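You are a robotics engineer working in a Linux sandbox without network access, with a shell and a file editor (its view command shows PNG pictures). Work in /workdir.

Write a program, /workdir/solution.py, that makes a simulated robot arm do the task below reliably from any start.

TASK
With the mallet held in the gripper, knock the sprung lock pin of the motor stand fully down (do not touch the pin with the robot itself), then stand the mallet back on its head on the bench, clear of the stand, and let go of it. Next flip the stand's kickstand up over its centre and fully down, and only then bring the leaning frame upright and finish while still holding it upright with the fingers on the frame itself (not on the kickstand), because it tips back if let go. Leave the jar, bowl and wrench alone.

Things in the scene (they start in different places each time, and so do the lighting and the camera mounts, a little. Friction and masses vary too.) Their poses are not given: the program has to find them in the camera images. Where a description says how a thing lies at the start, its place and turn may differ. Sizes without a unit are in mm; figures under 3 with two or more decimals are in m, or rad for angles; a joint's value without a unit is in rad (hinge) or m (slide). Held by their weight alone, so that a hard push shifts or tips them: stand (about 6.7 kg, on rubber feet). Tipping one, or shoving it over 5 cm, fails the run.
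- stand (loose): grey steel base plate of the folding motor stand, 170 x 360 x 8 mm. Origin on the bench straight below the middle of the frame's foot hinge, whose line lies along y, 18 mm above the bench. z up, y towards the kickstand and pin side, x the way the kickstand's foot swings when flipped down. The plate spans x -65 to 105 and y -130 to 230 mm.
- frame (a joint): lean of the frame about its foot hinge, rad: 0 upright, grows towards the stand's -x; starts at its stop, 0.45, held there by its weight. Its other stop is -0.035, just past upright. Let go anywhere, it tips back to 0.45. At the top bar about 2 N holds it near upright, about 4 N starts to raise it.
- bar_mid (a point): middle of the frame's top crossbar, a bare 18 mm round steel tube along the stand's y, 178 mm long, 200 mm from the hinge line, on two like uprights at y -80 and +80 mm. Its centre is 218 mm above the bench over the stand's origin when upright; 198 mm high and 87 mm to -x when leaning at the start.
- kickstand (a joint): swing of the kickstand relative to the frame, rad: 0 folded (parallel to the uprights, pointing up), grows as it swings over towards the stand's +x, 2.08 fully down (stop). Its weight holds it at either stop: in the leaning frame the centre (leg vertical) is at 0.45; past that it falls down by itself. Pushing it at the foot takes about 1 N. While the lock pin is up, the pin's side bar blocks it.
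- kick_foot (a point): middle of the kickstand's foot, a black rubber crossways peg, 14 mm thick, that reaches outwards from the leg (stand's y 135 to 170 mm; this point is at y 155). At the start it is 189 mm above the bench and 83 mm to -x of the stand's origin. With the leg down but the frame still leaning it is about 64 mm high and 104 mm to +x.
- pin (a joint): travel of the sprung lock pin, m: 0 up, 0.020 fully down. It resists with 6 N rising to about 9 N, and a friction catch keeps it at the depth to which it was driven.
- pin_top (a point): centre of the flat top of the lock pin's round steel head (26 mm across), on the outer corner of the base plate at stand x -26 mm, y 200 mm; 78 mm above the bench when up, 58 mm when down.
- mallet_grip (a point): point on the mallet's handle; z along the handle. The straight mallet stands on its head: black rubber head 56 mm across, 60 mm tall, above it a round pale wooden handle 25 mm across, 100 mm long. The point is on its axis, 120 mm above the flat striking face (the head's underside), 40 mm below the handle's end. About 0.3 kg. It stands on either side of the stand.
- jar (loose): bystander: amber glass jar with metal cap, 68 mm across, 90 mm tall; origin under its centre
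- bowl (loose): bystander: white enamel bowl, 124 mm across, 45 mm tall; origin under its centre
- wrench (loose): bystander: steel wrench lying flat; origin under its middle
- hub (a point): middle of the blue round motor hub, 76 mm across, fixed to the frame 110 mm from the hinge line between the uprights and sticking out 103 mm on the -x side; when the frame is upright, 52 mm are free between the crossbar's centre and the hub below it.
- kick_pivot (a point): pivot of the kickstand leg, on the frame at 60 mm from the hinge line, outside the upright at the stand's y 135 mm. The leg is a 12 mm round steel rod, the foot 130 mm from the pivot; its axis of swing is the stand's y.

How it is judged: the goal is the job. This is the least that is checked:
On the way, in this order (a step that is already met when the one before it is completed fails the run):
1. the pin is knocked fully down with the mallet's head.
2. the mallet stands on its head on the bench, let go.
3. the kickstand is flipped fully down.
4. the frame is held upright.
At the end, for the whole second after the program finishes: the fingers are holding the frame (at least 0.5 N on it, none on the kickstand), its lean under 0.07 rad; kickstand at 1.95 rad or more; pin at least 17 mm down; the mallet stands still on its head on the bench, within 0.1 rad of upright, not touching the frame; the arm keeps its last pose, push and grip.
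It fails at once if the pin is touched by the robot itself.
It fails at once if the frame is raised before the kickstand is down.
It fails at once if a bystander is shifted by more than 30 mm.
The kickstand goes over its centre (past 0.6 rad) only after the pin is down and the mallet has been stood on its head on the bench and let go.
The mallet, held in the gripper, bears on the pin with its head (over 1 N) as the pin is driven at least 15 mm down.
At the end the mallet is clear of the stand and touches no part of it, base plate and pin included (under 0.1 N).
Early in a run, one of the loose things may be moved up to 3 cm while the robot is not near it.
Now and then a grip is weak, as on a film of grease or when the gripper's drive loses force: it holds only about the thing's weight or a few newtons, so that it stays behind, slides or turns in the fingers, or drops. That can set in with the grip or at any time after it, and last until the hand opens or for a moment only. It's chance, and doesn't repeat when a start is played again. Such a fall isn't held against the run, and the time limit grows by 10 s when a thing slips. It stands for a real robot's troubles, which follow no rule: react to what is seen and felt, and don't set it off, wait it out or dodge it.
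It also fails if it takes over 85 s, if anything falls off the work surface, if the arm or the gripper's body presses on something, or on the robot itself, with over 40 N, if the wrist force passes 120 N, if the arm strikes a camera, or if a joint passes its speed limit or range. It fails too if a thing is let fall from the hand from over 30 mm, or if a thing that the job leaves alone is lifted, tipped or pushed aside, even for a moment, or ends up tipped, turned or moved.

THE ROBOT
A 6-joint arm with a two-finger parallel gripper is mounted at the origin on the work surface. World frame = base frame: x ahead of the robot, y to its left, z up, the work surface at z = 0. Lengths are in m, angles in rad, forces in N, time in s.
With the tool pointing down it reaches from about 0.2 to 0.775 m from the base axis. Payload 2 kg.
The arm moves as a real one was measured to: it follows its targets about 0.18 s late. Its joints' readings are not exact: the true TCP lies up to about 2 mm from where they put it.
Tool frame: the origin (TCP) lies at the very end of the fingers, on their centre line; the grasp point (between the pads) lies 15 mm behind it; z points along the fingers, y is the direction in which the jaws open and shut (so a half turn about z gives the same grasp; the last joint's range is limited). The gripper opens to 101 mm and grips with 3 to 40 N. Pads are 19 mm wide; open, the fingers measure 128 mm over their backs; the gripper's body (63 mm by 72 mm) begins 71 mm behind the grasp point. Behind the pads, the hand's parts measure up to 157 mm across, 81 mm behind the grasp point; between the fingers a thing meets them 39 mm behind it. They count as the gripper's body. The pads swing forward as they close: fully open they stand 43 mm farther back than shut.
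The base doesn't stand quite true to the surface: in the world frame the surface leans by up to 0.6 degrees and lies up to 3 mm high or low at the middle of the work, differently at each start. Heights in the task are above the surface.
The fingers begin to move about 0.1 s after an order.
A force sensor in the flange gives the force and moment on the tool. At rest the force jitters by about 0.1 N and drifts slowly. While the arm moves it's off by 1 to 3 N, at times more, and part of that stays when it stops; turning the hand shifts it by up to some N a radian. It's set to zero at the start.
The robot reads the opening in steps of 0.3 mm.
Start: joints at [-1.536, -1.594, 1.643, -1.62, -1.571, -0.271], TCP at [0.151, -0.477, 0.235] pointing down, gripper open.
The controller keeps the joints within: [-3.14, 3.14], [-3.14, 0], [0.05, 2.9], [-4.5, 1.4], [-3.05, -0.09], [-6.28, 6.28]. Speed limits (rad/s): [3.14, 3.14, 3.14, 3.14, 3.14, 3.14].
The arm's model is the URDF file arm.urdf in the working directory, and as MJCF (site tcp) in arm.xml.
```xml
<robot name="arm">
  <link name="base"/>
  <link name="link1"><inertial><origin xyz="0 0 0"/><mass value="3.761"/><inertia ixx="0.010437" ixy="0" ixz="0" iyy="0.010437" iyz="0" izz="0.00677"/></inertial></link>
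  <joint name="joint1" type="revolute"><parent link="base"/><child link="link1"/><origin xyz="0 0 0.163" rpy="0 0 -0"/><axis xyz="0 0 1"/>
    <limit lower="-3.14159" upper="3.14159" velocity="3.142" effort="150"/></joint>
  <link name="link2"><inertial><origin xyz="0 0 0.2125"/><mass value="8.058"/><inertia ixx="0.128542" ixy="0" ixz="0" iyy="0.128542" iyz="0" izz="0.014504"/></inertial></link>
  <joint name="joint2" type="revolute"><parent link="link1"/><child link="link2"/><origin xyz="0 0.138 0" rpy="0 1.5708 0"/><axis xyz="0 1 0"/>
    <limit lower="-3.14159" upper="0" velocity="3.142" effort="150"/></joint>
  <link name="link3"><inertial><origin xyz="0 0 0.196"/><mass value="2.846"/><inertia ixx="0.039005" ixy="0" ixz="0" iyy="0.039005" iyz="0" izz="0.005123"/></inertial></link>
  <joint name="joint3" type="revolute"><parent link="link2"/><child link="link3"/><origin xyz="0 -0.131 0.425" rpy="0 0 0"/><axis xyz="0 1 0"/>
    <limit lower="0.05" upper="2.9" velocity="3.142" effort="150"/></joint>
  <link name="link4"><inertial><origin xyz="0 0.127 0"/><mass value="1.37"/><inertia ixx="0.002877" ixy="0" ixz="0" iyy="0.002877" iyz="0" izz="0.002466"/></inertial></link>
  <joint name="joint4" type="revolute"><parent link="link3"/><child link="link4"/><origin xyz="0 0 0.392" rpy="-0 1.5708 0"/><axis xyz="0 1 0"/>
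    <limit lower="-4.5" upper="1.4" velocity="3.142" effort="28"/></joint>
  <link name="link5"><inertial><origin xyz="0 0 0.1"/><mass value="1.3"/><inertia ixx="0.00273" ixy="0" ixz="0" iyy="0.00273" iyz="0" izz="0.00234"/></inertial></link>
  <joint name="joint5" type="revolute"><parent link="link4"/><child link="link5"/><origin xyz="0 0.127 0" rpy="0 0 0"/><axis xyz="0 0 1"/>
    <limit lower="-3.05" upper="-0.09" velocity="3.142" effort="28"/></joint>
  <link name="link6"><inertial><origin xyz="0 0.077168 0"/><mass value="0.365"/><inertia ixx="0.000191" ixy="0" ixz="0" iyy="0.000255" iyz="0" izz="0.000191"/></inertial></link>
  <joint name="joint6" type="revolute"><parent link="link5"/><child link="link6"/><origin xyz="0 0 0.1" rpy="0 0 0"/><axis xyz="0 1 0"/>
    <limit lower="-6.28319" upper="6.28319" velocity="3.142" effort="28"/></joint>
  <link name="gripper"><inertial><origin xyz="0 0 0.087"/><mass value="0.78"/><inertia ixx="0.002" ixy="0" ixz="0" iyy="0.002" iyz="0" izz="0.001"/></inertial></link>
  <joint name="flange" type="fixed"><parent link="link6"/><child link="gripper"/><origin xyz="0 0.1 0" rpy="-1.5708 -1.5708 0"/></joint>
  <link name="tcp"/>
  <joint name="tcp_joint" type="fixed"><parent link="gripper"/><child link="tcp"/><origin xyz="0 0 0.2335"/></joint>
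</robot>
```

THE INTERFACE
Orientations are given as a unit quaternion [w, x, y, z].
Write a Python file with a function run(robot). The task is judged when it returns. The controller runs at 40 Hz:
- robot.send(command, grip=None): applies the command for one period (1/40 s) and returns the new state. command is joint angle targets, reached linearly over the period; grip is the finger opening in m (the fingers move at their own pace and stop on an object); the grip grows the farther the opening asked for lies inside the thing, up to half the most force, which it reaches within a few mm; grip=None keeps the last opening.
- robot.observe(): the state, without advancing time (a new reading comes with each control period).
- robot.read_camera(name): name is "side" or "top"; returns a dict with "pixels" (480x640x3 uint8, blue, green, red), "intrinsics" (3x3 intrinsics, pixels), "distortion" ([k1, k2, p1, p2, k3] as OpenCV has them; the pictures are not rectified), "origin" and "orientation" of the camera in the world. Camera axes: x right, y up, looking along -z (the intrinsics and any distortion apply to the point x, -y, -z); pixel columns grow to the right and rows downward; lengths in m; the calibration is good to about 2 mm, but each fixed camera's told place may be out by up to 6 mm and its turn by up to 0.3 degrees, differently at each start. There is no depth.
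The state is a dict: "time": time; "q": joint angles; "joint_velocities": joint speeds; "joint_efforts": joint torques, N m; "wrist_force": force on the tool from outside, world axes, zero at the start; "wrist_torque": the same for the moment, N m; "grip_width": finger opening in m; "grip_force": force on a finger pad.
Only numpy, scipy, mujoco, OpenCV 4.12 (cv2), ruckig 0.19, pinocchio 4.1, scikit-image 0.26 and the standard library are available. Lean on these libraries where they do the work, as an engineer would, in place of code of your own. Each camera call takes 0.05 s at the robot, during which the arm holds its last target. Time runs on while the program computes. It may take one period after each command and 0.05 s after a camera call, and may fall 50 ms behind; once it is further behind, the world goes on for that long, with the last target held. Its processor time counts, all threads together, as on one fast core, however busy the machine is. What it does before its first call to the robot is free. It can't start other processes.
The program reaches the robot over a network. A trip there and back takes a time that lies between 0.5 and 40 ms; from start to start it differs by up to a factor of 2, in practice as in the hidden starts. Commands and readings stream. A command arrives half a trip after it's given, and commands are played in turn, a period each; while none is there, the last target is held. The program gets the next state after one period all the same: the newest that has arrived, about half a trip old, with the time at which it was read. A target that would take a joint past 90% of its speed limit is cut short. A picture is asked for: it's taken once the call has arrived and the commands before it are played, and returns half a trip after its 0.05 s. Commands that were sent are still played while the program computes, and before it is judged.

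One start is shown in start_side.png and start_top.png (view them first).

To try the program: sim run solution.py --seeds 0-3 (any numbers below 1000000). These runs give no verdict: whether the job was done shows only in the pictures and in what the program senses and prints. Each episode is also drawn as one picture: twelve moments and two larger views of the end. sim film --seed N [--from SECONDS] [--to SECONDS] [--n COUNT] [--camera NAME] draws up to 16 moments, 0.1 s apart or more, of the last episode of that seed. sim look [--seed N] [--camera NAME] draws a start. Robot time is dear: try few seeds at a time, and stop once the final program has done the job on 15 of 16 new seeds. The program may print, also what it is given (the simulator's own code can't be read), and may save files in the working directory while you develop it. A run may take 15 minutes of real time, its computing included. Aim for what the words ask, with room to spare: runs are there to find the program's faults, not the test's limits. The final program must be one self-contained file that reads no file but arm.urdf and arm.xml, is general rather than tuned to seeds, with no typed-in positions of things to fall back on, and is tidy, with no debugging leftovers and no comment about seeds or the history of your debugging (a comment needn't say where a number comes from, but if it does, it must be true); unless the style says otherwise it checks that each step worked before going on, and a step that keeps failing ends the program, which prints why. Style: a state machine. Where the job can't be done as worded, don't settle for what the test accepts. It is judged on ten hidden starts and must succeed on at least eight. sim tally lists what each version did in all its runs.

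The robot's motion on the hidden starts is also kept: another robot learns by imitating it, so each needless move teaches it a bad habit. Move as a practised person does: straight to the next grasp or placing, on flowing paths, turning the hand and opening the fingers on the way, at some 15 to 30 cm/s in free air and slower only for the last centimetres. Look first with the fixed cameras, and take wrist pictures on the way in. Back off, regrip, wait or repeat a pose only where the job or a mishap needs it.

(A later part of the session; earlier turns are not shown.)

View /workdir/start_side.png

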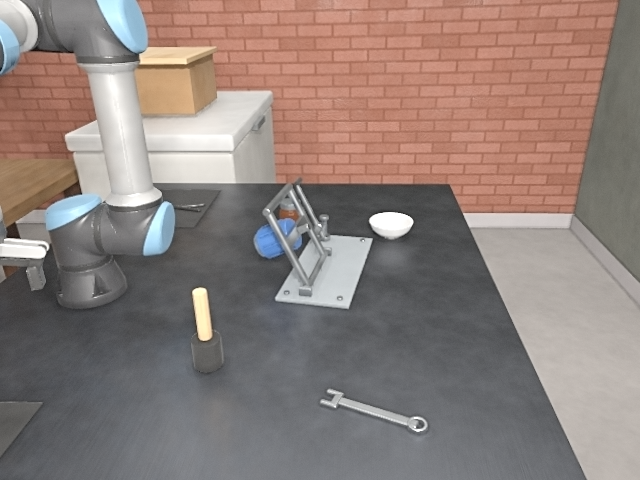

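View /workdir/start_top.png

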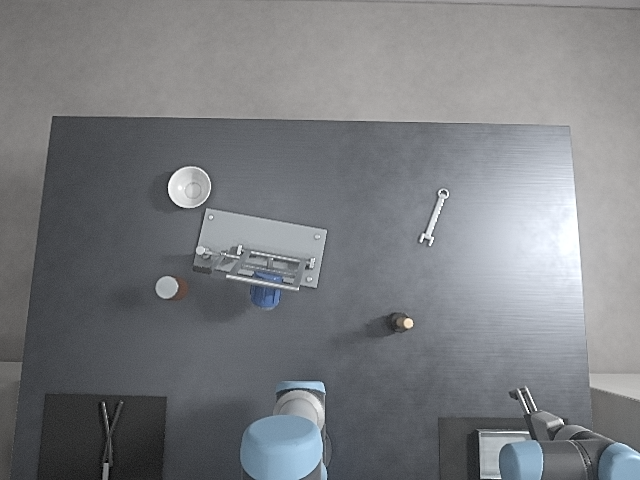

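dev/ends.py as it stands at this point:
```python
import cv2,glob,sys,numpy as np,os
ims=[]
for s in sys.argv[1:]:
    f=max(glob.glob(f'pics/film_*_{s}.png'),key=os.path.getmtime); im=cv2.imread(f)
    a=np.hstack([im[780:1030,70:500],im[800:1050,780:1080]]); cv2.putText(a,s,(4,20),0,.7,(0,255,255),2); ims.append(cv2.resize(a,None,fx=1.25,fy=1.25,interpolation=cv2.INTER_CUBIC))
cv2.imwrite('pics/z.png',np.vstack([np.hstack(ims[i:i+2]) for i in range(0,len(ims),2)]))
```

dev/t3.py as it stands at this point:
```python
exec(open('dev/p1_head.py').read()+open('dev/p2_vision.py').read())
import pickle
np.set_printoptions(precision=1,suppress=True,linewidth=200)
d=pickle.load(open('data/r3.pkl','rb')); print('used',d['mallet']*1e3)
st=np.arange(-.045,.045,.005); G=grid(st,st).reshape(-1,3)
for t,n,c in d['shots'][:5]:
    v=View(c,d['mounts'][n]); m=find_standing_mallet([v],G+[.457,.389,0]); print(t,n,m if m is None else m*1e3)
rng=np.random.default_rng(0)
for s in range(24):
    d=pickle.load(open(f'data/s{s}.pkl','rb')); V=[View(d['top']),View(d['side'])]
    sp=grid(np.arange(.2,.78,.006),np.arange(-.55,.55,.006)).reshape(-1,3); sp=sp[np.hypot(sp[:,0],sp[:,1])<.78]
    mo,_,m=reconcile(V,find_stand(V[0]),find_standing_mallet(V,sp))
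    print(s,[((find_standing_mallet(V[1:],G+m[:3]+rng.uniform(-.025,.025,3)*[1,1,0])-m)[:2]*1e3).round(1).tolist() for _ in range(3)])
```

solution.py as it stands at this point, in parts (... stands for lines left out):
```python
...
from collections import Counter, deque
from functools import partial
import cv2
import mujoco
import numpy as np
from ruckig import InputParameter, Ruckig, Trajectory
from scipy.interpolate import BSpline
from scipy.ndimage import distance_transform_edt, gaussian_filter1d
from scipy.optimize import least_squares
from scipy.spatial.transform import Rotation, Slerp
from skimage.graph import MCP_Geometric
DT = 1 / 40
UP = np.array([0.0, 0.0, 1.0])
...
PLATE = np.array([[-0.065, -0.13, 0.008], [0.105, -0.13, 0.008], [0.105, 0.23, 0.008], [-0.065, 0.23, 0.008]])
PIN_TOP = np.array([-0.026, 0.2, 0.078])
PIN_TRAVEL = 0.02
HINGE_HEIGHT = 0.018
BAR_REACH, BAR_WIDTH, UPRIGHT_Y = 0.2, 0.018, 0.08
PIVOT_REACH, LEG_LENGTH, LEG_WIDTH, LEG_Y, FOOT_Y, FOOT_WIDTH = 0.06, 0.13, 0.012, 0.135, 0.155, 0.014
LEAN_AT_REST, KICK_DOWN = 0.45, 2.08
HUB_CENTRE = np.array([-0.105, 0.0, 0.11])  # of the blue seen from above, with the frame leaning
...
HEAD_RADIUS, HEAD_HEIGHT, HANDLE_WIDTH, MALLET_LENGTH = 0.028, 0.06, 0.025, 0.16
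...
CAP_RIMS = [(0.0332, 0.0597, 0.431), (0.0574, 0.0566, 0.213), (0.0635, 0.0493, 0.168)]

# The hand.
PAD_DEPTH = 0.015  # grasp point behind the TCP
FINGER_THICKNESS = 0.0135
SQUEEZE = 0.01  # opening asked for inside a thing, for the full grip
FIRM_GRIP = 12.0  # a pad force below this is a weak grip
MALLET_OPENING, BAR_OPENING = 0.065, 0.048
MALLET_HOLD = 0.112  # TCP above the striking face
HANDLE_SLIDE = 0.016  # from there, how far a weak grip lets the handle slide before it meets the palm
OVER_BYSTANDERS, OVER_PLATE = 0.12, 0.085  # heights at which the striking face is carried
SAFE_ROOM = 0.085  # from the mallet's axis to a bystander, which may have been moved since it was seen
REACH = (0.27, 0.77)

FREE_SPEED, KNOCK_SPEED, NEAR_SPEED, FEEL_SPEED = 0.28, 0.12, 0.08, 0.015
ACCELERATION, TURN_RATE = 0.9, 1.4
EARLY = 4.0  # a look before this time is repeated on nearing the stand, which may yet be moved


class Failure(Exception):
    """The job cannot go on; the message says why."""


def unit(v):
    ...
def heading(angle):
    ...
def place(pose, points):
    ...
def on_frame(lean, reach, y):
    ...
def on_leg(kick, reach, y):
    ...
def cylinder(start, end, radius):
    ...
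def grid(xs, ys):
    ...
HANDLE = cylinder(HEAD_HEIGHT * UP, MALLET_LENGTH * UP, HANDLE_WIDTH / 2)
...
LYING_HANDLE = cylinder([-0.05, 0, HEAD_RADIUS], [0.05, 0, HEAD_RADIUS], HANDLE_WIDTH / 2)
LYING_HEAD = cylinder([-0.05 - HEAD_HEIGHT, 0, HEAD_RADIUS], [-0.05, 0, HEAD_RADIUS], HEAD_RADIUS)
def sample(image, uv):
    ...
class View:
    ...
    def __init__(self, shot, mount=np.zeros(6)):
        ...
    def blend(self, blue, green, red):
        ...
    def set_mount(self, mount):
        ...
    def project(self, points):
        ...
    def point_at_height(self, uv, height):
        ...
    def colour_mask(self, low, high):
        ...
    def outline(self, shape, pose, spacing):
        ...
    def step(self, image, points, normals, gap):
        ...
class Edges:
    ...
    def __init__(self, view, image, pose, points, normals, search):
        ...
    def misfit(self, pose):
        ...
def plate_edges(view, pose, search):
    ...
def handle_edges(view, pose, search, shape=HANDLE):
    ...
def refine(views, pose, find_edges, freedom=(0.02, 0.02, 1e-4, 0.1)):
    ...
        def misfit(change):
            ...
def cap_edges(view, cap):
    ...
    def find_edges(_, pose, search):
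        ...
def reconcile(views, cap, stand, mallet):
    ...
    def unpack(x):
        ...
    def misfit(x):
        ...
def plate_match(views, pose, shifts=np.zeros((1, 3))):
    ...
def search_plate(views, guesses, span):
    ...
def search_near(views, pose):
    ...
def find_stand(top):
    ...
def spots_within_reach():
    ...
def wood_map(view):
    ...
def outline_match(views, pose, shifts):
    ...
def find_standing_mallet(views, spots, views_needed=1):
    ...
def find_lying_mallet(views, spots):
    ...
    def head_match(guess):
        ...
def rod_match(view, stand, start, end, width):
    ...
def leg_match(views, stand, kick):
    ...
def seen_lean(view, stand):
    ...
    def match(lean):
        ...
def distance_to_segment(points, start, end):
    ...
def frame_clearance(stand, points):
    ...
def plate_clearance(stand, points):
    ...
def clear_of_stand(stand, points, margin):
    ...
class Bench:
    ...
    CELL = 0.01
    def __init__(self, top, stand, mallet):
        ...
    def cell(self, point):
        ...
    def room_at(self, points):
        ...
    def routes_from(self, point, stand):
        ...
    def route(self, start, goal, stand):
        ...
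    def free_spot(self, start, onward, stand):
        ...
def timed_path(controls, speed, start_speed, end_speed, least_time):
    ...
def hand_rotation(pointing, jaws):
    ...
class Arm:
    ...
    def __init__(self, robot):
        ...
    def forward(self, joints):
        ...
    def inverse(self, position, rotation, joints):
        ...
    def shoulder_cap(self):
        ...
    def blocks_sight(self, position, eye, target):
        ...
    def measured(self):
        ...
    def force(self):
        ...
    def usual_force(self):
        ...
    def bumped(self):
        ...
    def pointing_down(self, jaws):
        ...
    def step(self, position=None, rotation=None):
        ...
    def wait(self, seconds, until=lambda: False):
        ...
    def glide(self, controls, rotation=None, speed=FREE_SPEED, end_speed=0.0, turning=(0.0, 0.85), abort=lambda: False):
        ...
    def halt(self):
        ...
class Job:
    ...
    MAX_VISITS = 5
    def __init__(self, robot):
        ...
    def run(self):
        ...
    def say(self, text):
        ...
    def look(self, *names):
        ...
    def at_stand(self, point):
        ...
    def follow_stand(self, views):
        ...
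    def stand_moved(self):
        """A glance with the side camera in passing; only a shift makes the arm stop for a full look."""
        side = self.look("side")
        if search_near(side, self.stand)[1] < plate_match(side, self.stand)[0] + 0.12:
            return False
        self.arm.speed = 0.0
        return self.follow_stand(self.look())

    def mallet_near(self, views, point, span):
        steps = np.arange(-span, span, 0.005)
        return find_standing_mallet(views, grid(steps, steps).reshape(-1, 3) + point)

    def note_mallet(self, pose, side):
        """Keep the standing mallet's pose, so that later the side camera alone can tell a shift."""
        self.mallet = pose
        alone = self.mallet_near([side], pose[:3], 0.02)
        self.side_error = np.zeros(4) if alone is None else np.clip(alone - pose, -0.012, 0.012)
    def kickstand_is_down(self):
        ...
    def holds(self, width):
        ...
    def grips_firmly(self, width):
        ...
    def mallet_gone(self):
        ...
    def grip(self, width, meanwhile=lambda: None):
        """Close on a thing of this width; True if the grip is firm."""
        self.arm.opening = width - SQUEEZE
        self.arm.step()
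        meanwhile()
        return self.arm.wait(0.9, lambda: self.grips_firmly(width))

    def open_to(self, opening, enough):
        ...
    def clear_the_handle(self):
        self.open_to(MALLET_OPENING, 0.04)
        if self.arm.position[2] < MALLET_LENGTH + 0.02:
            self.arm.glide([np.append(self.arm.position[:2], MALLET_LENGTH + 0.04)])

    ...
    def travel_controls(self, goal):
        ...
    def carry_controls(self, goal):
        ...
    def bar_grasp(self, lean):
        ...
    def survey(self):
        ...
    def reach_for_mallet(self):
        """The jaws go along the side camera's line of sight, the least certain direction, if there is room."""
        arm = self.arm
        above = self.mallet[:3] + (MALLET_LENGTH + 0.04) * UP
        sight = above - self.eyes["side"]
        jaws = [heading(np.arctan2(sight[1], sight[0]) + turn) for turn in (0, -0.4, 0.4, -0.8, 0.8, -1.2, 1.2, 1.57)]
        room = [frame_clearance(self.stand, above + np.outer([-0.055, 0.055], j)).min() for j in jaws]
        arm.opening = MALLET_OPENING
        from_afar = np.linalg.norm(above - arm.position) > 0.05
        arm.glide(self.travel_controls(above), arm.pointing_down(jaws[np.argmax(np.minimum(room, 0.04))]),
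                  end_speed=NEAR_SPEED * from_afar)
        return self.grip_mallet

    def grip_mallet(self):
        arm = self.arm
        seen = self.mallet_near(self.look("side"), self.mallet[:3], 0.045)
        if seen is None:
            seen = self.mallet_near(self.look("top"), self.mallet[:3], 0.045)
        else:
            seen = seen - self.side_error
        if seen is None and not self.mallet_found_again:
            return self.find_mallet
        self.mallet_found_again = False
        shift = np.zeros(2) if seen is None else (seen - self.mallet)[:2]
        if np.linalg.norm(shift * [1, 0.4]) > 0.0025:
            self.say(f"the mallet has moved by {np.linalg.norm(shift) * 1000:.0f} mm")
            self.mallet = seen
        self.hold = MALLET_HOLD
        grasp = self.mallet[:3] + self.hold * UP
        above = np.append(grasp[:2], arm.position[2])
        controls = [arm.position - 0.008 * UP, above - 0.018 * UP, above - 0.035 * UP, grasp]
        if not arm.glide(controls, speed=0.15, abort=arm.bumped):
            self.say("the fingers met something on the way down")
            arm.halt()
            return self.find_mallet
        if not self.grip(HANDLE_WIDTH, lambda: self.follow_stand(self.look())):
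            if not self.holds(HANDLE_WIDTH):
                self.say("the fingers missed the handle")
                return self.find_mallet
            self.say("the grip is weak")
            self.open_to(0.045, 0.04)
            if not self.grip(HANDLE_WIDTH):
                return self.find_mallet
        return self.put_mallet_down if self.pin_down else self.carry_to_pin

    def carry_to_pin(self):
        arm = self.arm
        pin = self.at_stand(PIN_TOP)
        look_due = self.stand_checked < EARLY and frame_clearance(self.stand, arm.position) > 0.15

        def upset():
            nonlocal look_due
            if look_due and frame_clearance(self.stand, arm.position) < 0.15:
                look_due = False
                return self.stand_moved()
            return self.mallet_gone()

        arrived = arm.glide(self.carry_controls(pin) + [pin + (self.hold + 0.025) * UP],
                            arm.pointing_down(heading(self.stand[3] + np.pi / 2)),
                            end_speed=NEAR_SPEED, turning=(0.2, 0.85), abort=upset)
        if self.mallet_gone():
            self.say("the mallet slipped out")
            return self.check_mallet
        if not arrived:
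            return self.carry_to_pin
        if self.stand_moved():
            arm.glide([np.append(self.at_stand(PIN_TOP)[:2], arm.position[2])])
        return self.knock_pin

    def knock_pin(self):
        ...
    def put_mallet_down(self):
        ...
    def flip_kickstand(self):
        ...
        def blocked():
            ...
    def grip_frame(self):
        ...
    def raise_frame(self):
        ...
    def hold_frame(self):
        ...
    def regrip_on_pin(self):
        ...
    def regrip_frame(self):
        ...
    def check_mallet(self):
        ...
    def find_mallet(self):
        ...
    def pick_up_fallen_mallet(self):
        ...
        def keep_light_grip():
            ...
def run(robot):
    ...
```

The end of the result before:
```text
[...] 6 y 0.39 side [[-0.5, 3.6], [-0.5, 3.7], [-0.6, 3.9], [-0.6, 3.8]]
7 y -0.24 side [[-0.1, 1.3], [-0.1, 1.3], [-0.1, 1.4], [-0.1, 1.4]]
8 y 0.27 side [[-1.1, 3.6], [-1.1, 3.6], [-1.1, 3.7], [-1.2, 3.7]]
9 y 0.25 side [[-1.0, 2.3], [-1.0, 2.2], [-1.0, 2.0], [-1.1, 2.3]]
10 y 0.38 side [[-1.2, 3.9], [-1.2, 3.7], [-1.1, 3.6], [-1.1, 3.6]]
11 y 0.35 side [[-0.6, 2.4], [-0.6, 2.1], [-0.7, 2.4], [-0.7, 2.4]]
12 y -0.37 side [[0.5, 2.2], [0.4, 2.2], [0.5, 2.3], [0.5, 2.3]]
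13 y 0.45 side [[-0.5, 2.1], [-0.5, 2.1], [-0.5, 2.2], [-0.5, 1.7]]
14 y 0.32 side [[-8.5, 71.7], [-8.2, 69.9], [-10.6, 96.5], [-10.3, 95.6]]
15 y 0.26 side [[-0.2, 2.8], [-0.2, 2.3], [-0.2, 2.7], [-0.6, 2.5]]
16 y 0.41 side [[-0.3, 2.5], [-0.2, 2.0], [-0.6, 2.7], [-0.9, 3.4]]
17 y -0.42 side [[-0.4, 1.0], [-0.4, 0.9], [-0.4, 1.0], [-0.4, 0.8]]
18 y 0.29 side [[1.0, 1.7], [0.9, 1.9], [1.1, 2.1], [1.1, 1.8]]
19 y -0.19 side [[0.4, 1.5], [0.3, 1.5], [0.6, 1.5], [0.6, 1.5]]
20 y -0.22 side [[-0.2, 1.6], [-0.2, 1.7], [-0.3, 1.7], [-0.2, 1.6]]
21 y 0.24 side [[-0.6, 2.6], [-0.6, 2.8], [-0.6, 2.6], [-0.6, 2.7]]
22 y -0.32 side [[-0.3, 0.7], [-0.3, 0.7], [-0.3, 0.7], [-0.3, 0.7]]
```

```bash
cd /workdir; python - <<'E'
p='dev/p1_head.py'; s=open(p).read()
s=s.replace("MALLET_OPENING, BAR_OPENING = 0.065, 0.048","MALLET_OPENING, BAR_OPENING = 0.08, 0.048")
s=s.replace("EARLY = 4.0  # a look before this time is repeated on nearing the stand, which may yet be moved","EARLY = 4.3  # a look at the stand before this time is repeated on nearing the pin, as it may yet be moved")
open(p,'w').write(s)
p='dev/p4_job.py'; s=open(p).read()
s=s.replace('''    def mallet_near(self, views, point, span):
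        steps = np.arange(-span, span, 0.005)
        return find_standing_mallet(views, grid(steps, steps).reshape(-1, 3) + point)
''','''    def mallet_near(self, views, point, span, below=np.inf):
        steps = np.arange(-span, span, 0.005)
        return find_standing_mallet(views, grid(steps, steps).reshape(-1, 3) + point, below=below)

    def follow_mallet(self, shift):
        """Take over a shift of the mallet that is beyond the side camera's noise; True if so."""
        if np.linalg.norm(shift[:2] * [1, 0.4]) < 0.003:
            return False
        self.say(f"the mallet has moved by {np.linalg.norm(shift[:2]) * 1000:.0f} mm")
        self.mallet = self.mallet + shift * [1, 1, 0, 0]
        return True

    def mallet_shift_since(self, side):
        """The shift since an earlier side picture, judged by the part of the handle below the fingers."""
        expected = (self.mallet + self.side_error)[:3]
        before = self.mallet_near(side, expected, 0.02, below=0.1)
        if before is None or np.linalg.norm(before[:3] - expected) > 0.012:
            return np.zeros(4)
        now = self.mallet_near(self.look("side"), expected, 0.045, below=0.1)
        return np.zeros(4) if now is None or np.linalg.norm((now - before)[:2]) > 0.04 else now - before
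''')
a=s.index("    def grip_mallet("); b=s.index("        if not self.grip(HANDLE_WIDTH, lambda")
s=s[:a]+'''    def grip_mallet(self):
        """A glance from just above the handle, and another before closing, catch a mallet that is moved."""
        arm, side = self.arm, self.look("side")
        seen = self.mallet_near(side, self.mallet[:3], 0.045)
        seen = self.mallet_near(self.look("top"), self.mallet[:3], 0.045) if seen is None else seen - self.side_error
        if seen is not None:
            self.follow_mallet(seen - self.mallet)
        elif not self.mallet_found_again:
            return self.find_mallet
        self.mallet_found_again, self.hold = False, MALLET_HOLD
        above = np.append(self.mallet[:2], arm.position[2])
        controls = [arm.position - 0.008 * UP, above - 0.018 * UP, above - 0.035 * UP, self.mallet[:3] + self.hold * UP]
        if not arm.glide(controls, speed=0.15, abort=arm.bumped):
            self.say("the fingers met something on the way down")
            arm.halt()
            return self.find_mallet
        if self.follow_mallet(self.mallet_shift_since(side)):
            arm.glide([self.mallet[:3] + self.hold * UP], speed=NEAR_SPEED)
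'''+s[b:]
s=s.replace("np.outer([-0.055, 0.055], j)","np.outer([-0.068, 0.068], j)")
s=s.replace("self.open_to(MALLET_OPENING, 0.04)","self.open_to(BAR_OPENING, 0.04)")
s=s.replace("look_due = self.stand_checked < EARLY and frame_clearance(self.stand, arm.position) > 0.15","look_due = self.stand_checked < EARLY")
s=s.replace("if look_due and frame_clearance(self.stand, arm.position) < 0.15:","if look_due and np.linalg.norm((arm.position - pin)[:2]) < 0.16:")
s=s.replace("return self.arm.wait(0.9, lambda: self.grips_firmly(width))","return self.arm.wait(1.0, lambda: self.grips_firmly(width))")
open(p,'w').write(s)
E
cat dev/p1_head.py dev/p2_vision.py dev/p3_motion.py dev/p4_job.py | sed -e :a -e '/^\n*$/{$d;N;ba' -e '}' > solution.py; awk 'length>120{print FNR}' solution.py
cat > dev/q.sh <<'E'
grep -vE 'printed|drawn| s  (survey|reach_for_mallet|grip_mallet|carry_to_pin|knock_pin|put_mallet_down|flip_kickstand|grip_frame|raise_frame|hold_frame)$'
E
sim run solution.py --seeds 101-102 | bash dev/q.sh; sim run solution.py --seeds 106 | bash dev/q.sh
```

```text
seed 101: ran (17.5 s, 0.08 s of it while the program computed)
  peaks (forces smoothed over 0.04 s; joint_speed as a share of its limit): {'wrist_N': 20.54, 'joint_speed': 0.65}
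      2.9 s  the mallet has moved by 29 mm
      8.2 s  the pin is at its stop after 17 mm under load
     16.2 s  the frame is held at a lean of 0.02 rad
    done
seed 102: ran (19.86 s, 0.09 s of it while the program computed)
  peaks (forces smoothed over 0.04 s; joint_speed as a share of its limit): {'wrist_N': 24.32, 'joint_speed': 0.63}
      2.8 s  the mallet has moved by 22 mm
      4.5 s  the mallet slipped out
      4.5 s  check_mallet
      5.4 s  the mallet has moved by 14 mm
     10.7 s  the pin is at its stop after 16 mm under load
     18.6 s  the frame is held at a lean of 0.00 rad
    done
2 run
seed 106: ran (16.67 s, 0.07 s of it while the program computed)
  peaks (forces smoothed over 0.04 s; joint_speed as a share of its limit): {'wrist_N': 22.22, 'joint_speed': 0.64}
      5.4 s  the stand has moved by 25 mm
      7.5 s  the pin is at its stop after 17 mm under load
     15.4 s  the frame is held at a lean of 0.00 rad
    done
1 run
```

```bash
cd /workdir; md5sum solution.py; sim run solution.py --seeds 200-207 | bash dev/q.sh; python dev/ends.py $(seq 200 207)
```

View /workdir/pics/z.png

```text
721698df1b4b1902efdc6ad7a41a7718  solution.py
seed 200: ran (17.23 s, 0.09 s of it while the program computed)
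  peaks (forces smoothed over 0.04 s; joint_speed as a share of its limit): {'wrist_N': 23.93, 'joint_speed': 0.69}
      2.0 s  the mallet has moved by 25 mm
      7.9 s  the pin is at its stop after 16 mm under load
     15.9 s  the frame is held at a lean of 0.01 rad
    done
seed 201: ran (16.27 s, 0.1 s of it while the program computed)
  peaks (forces smoothed over 0.04 s; joint_speed as a share of its limit): {'wrist_N': 23.21, 'joint_speed': 0.69}
      3.4 s  the mallet has moved by 22 mm
      7.0 s  the pin is at its stop after 17 mm under load
     15.0 s  the frame is held at a lean of 0.01 rad
    done
seed 202: ran (17.49 s, 0.1 s of it while the program computed)
  peaks (forces smoothed over 0.04 s; joint_speed as a share of its limit): {'wrist_N': 21.36, 'joint_speed': 0.63}
      3.0 s  the stand has moved by 28 mm
      8.3 s  the pin is at its stop after 16 mm under load
     16.2 s  the frame is held at a lean of 0.01 rad
    done
seed 203: ran (16.75 s, 0.09 s of it while the program computed)
  peaks (forces smoothed over 0.04 s; joint_speed as a share of its limit): {'wrist_N': 20.7, 'joint_speed': 0.65}
      2.1 s  the mallet has moved by 20 mm
      7.5 s  the pin is at its stop after 17 mm under load
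     15.4 s  the frame is held at a lean of 0.00 rad
    done
seed 204: ran (16.52 s, 0.08 s of it while the program computed)
  peaks (forces smoothed over 0.04 s; joint_speed as a share of its limit): {'wrist_N': 21.24, 'joint_speed': 0.64}
      7.3 s  the pin is at its stop after 17 mm under load
     15.2 s  the frame is held at a lean of 0.00 rad
    done
seed 205: ran (17.26 s, 0.09 s of it while the program computed)
  peaks (forces smoothed over 0.04 s; joint_speed as a share of its limit): {'wrist_N': 18.02, 'joint_speed': 0.63}
      3.3 s  the stand has moved by 26 mm
      8.0 s  the pin is at its stop after 19 mm under load
     15.9 s  the frame is held at a lean of 0.00 rad
    done
seed 206: ran (16.77 s, 0.12 s of it while the program computed)
  peaks (forces smoothed over 0.04 s; joint_speed as a share of its limit): {'wrist_N': 19.54, 'joint_speed': 0.63}
      2.1 s  the mallet has moved by 19 mm
      7.5 s  the pin is at its stop after 18 mm under load
     15.5 s  the frame is held at a lean of 0.01 rad
    done
seed 207: ran (17.17 s, 0.07 s of it while the program computed)
  peaks (forces smoothed over 0.04 s; joint_speed as a share of its limit): {'wrist_N': 18.53, 'joint_speed': 0.73}
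      7.5 s  the pin is at its stop after 17 mm under load
     15.9 s  the frame is held at a lean of 0.01 rad
    done
8 run
```

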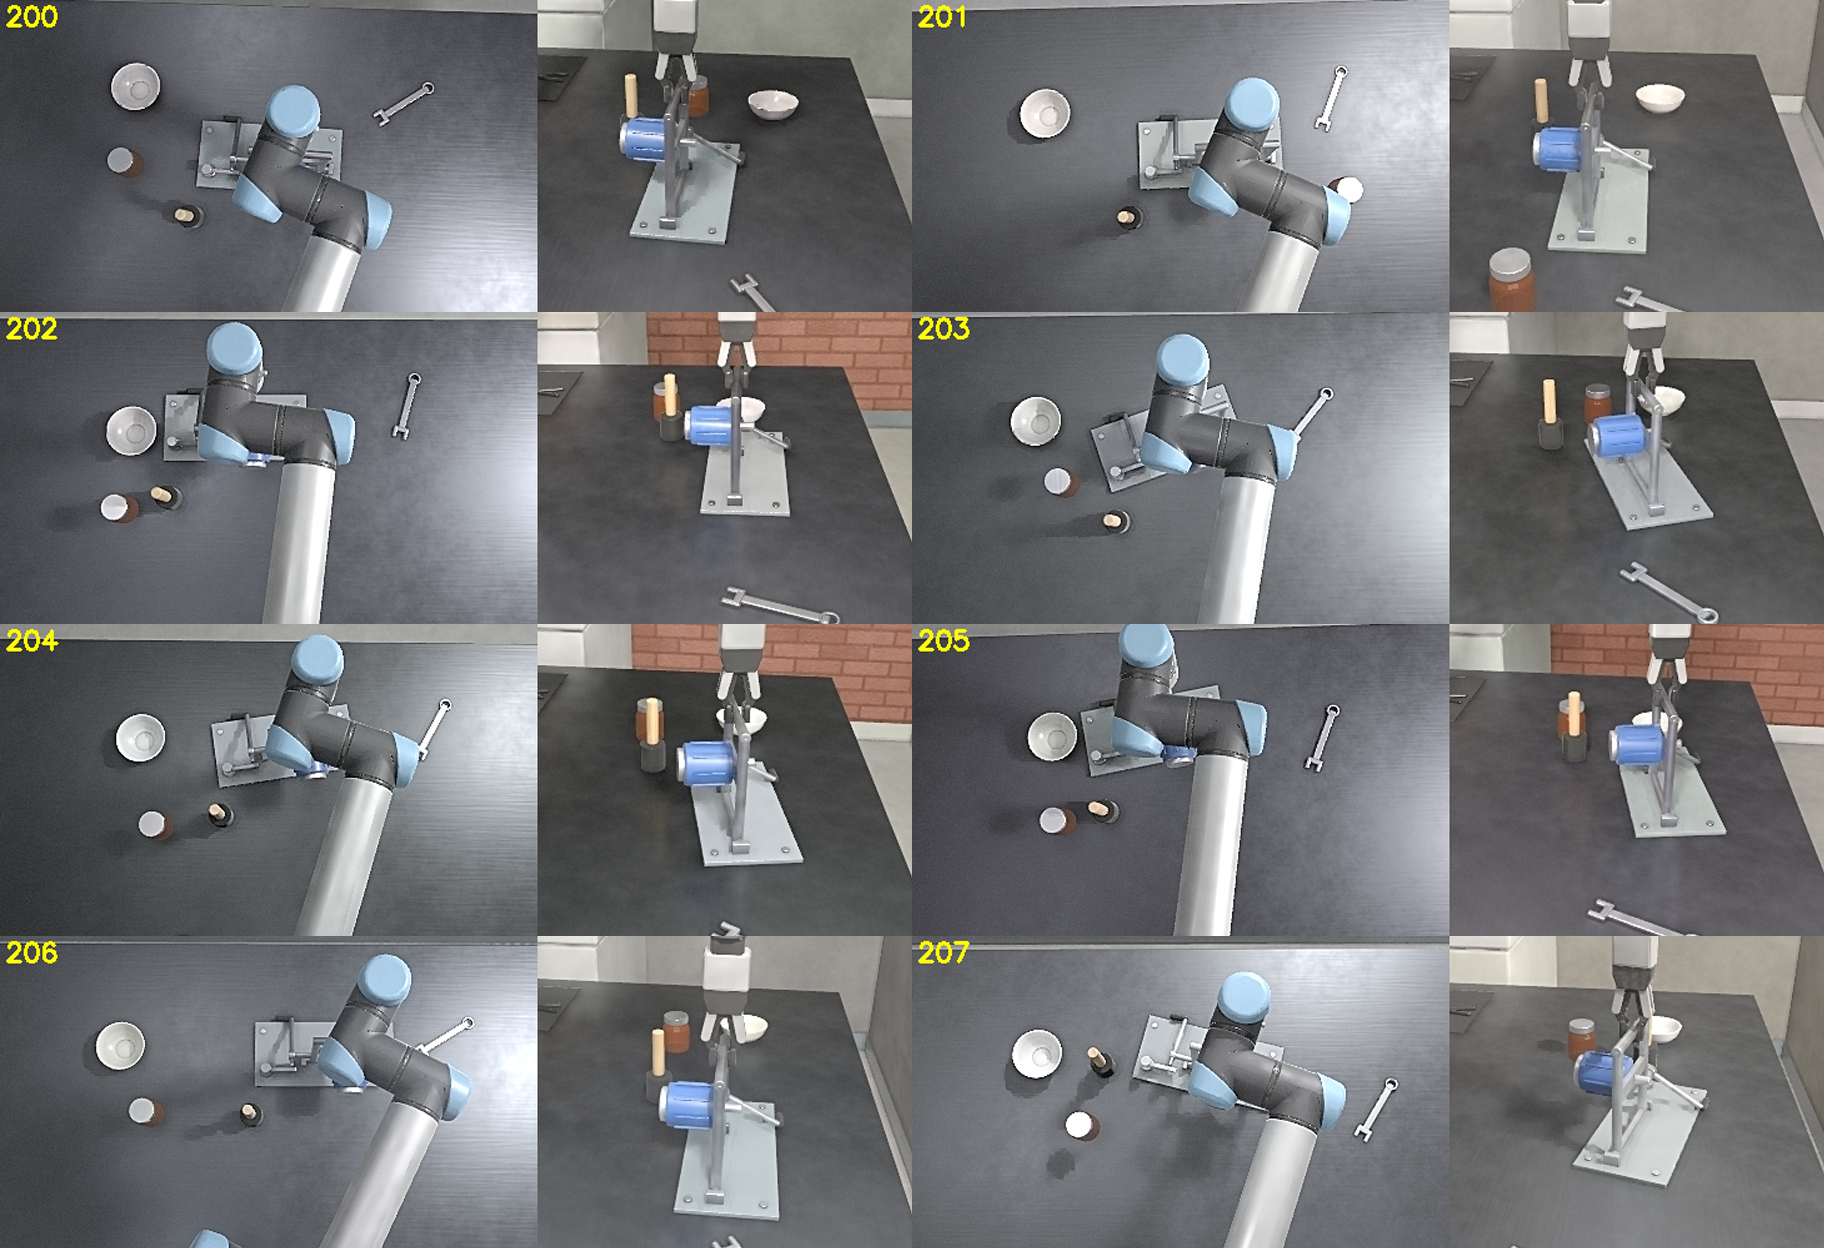

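```bash
cd /workdir; sim run solution.py --seeds 208-215 | bash dev/q.sh; python dev/ends.py $(seq 208 215); md5sum solution.py; sim tally | tail -22
```

View /workdir/pics/z.png

```text
seed 208: ran (16.32 s, 0.11 s of it while the program computed)
  peaks (forces smoothed over 0.04 s; joint_speed as a share of its limit): {'wrist_N': 21.54, 'joint_speed': 0.67}
      4.6 s  the stand has moved by 17 mm
      7.2 s  the pin is at its stop after 16 mm under load
     15.0 s  the frame is held at a lean of 0.01 rad
    done
seed 209: ran (16.91 s, 0.11 s of it while the program computed)
  peaks (forces smoothed over 0.04 s; joint_speed as a share of its limit): {'wrist_N': 19.79, 'joint_speed': 0.68}
      2.2 s  the mallet has moved by 28 mm
      7.7 s  the pin is at its stop after 18 mm under load
     15.6 s  the frame is held at a lean of -0.01 rad
    done
seed 210: ran (20.13 s, 0.1 s of it while the program computed)
  peaks (forces smoothed over 0.04 s; joint_speed as a share of its limit): {'wrist_N': 22.18, 'joint_speed': 0.65}
      2.4 s  the mallet has moved by 24 mm
      4.6 s  the mallet slipped out
      4.6 s  check_mallet
     10.9 s  the pin is at its stop after 18 mm under load
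     18.8 s  the frame is held at a lean of 0.02 rad
    done
seed 211: ran (17.67 s, 0.09 s of it while the program computed)
  peaks (forces smoothed over 0.04 s; joint_speed as a share of its limit): {'wrist_N': 20.21, 'joint_speed': 0.6}
      5.1 s  the stand has moved by 16 mm
      8.4 s  the pin is at its stop after 18 mm under load
     16.4 s  the frame is held at a lean of 0.00 rad
    done
seed 212: ran (16.82 s, 0.11 s of it while the program computed)
  peaks (forces smoothed over 0.04 s; joint_speed as a share of its limit): {'wrist_N': 19.04, 'joint_speed': 0.65}
      4.5 s  the stand has moved by 20 mm
      7.6 s  the pin is at its stop after 19 mm under load
     15.5 s  the frame is held at a lean of 0.01 rad
    done
seed 213: ran (17.72 s, 0.07 s of it while the program computed)
  peaks (forces smoothed over 0.04 s; joint_speed as a share of its limit): {'wrist_N': 22.03, 'joint_speed': 0.69}
      6.2 s  the stand has moved by 24 mm
      8.5 s  the pin is at its stop after 17 mm under load
     16.4 s  the frame is held at a lean of 0.00 rad
    done
seed 214: ran (18.12 s, 0.07 s of it while the program computed)
  peaks (forces smoothed over 0.04 s; joint_speed as a share of its limit): {'wrist_N': 20.95, 'joint_speed': 0.7}
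      4.1 s  the mallet has moved by 38 mm
      8.8 s  the pin is at its stop after 18 mm under load
     16.8 s  the frame is held at a lean of 0.01 rad
    done
seed 215: ran (16.22 s, 0.09 s of it while the program computed)
  peaks (forces smoothed over 0.04 s; joint_speed as a share of its limit): {'wrist_N': 25.44, 'joint_speed': 0.63}
      3.6 s  the mallet has moved by 20 mm
      7.1 s  the pin is at its stop after 16 mm under load
     14.9 s  the frame is held at a lean of 0.00 rad
    done
8 run
721698df1b4b1902efdc6ad7a41a7718  solution.py
versions 1-1: 24 runs
version 2, dev/try.py: 2 runs, on seeds 2-3; peak wrist force 19 N, highest fall 0 mm, largest shift of a thing to be left alone 0 mm
version 3, dev/try.py: 4 runs, on seeds 0-3; peak wrist force 34 N, highest fall 0 mm, largest shift of a thing to be left alone 0 mm
version 4, dev/try.py: 6 runs, on seeds 4-9; peak wrist force 20 N, highest fall 0 mm, largest shift of a thing to be left alone 0 mm
version 5, dev/try.py: 4 runs, on seeds 10-13; peak wrist force 28 N, highest fall 100 mm, largest shift of a thing to be left alone 0 mm
version 6, dev/try.py: 2 runs, on seeds 14-15; peak wrist force 19 N, highest fall 0 mm, largest shift of a thing to be left alone 0 mm
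version 7, dev/try.py: 1 runs, on seeds 16; peak wrist force 20 N, highest fall 0 mm, largest shift of a thing to be left alone 0 mm
version 8, dev/try.py: 2 runs, on seeds 17-18; peak wrist force 49 N, highest fall 30 mm, largest shift of a thing to be left alone 0 mm
version 9, dev/try.py: 1 runs, on seeds 14; peak wrist force 17 N, highest fall 0 mm, largest shift of a thing to be left alone 0 mm
version 10, dev/try.py: 2 runs, on seeds 19-20; peak wrist force 22 N, highest fall 57 mm, largest shift of a thing to be left alone 0 mm
version 11, dev/try.py: 2 runs, on seeds 21-22; peak wrist force 33 N, highest fall 16 mm, largest shift of a thing to be left alone 0 mm
version 12, solution.py: 8 runs, on seeds 100-107; peak wrist force 24 N, highest fall 0 mm, largest shift of a thing to be left alone 0 mm
version 13, solution.py as it stands: 19 runs, on seeds 101-102,106,200-215; peak wrist force 25 N, highest fall 0 mm, largest shift of a thing to be left alone 0 mm
```

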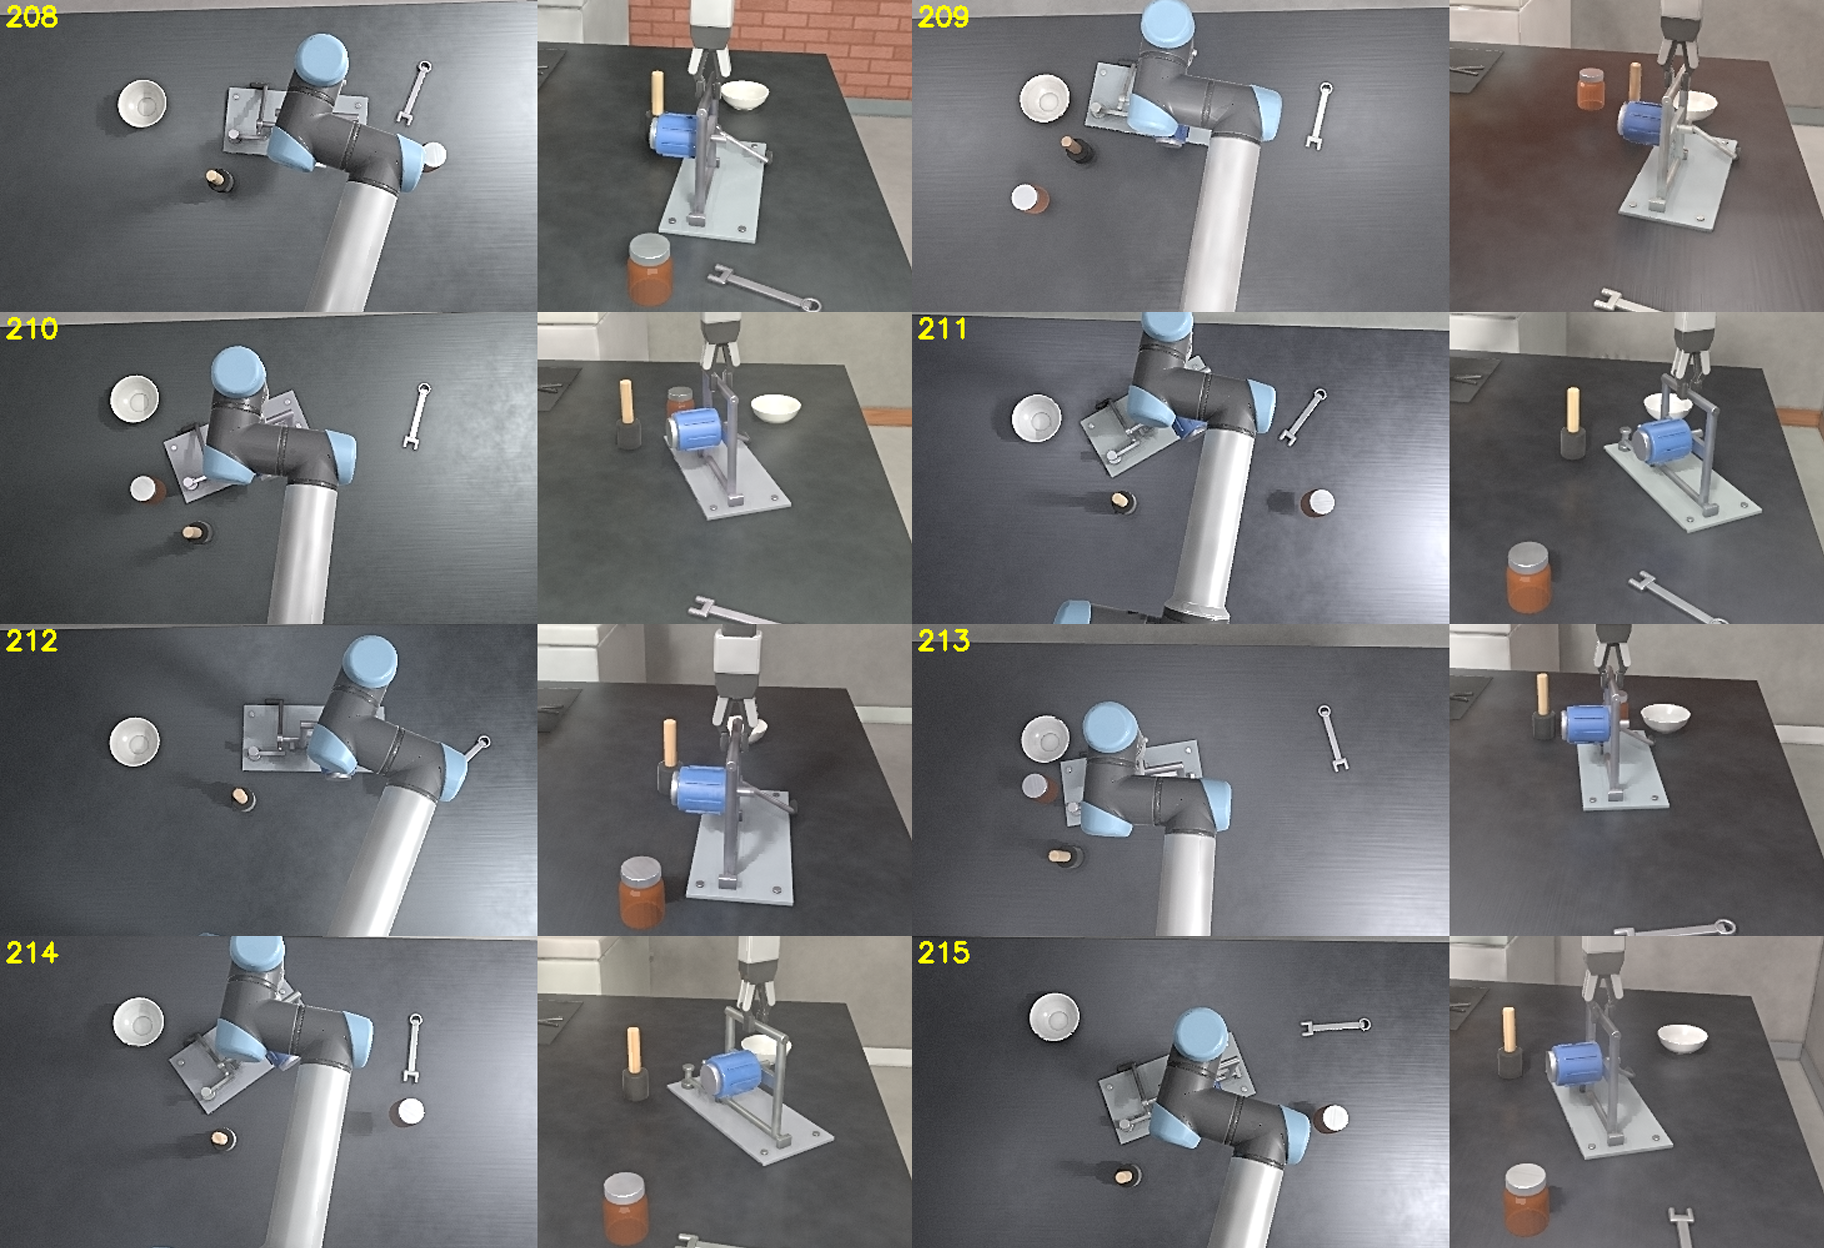

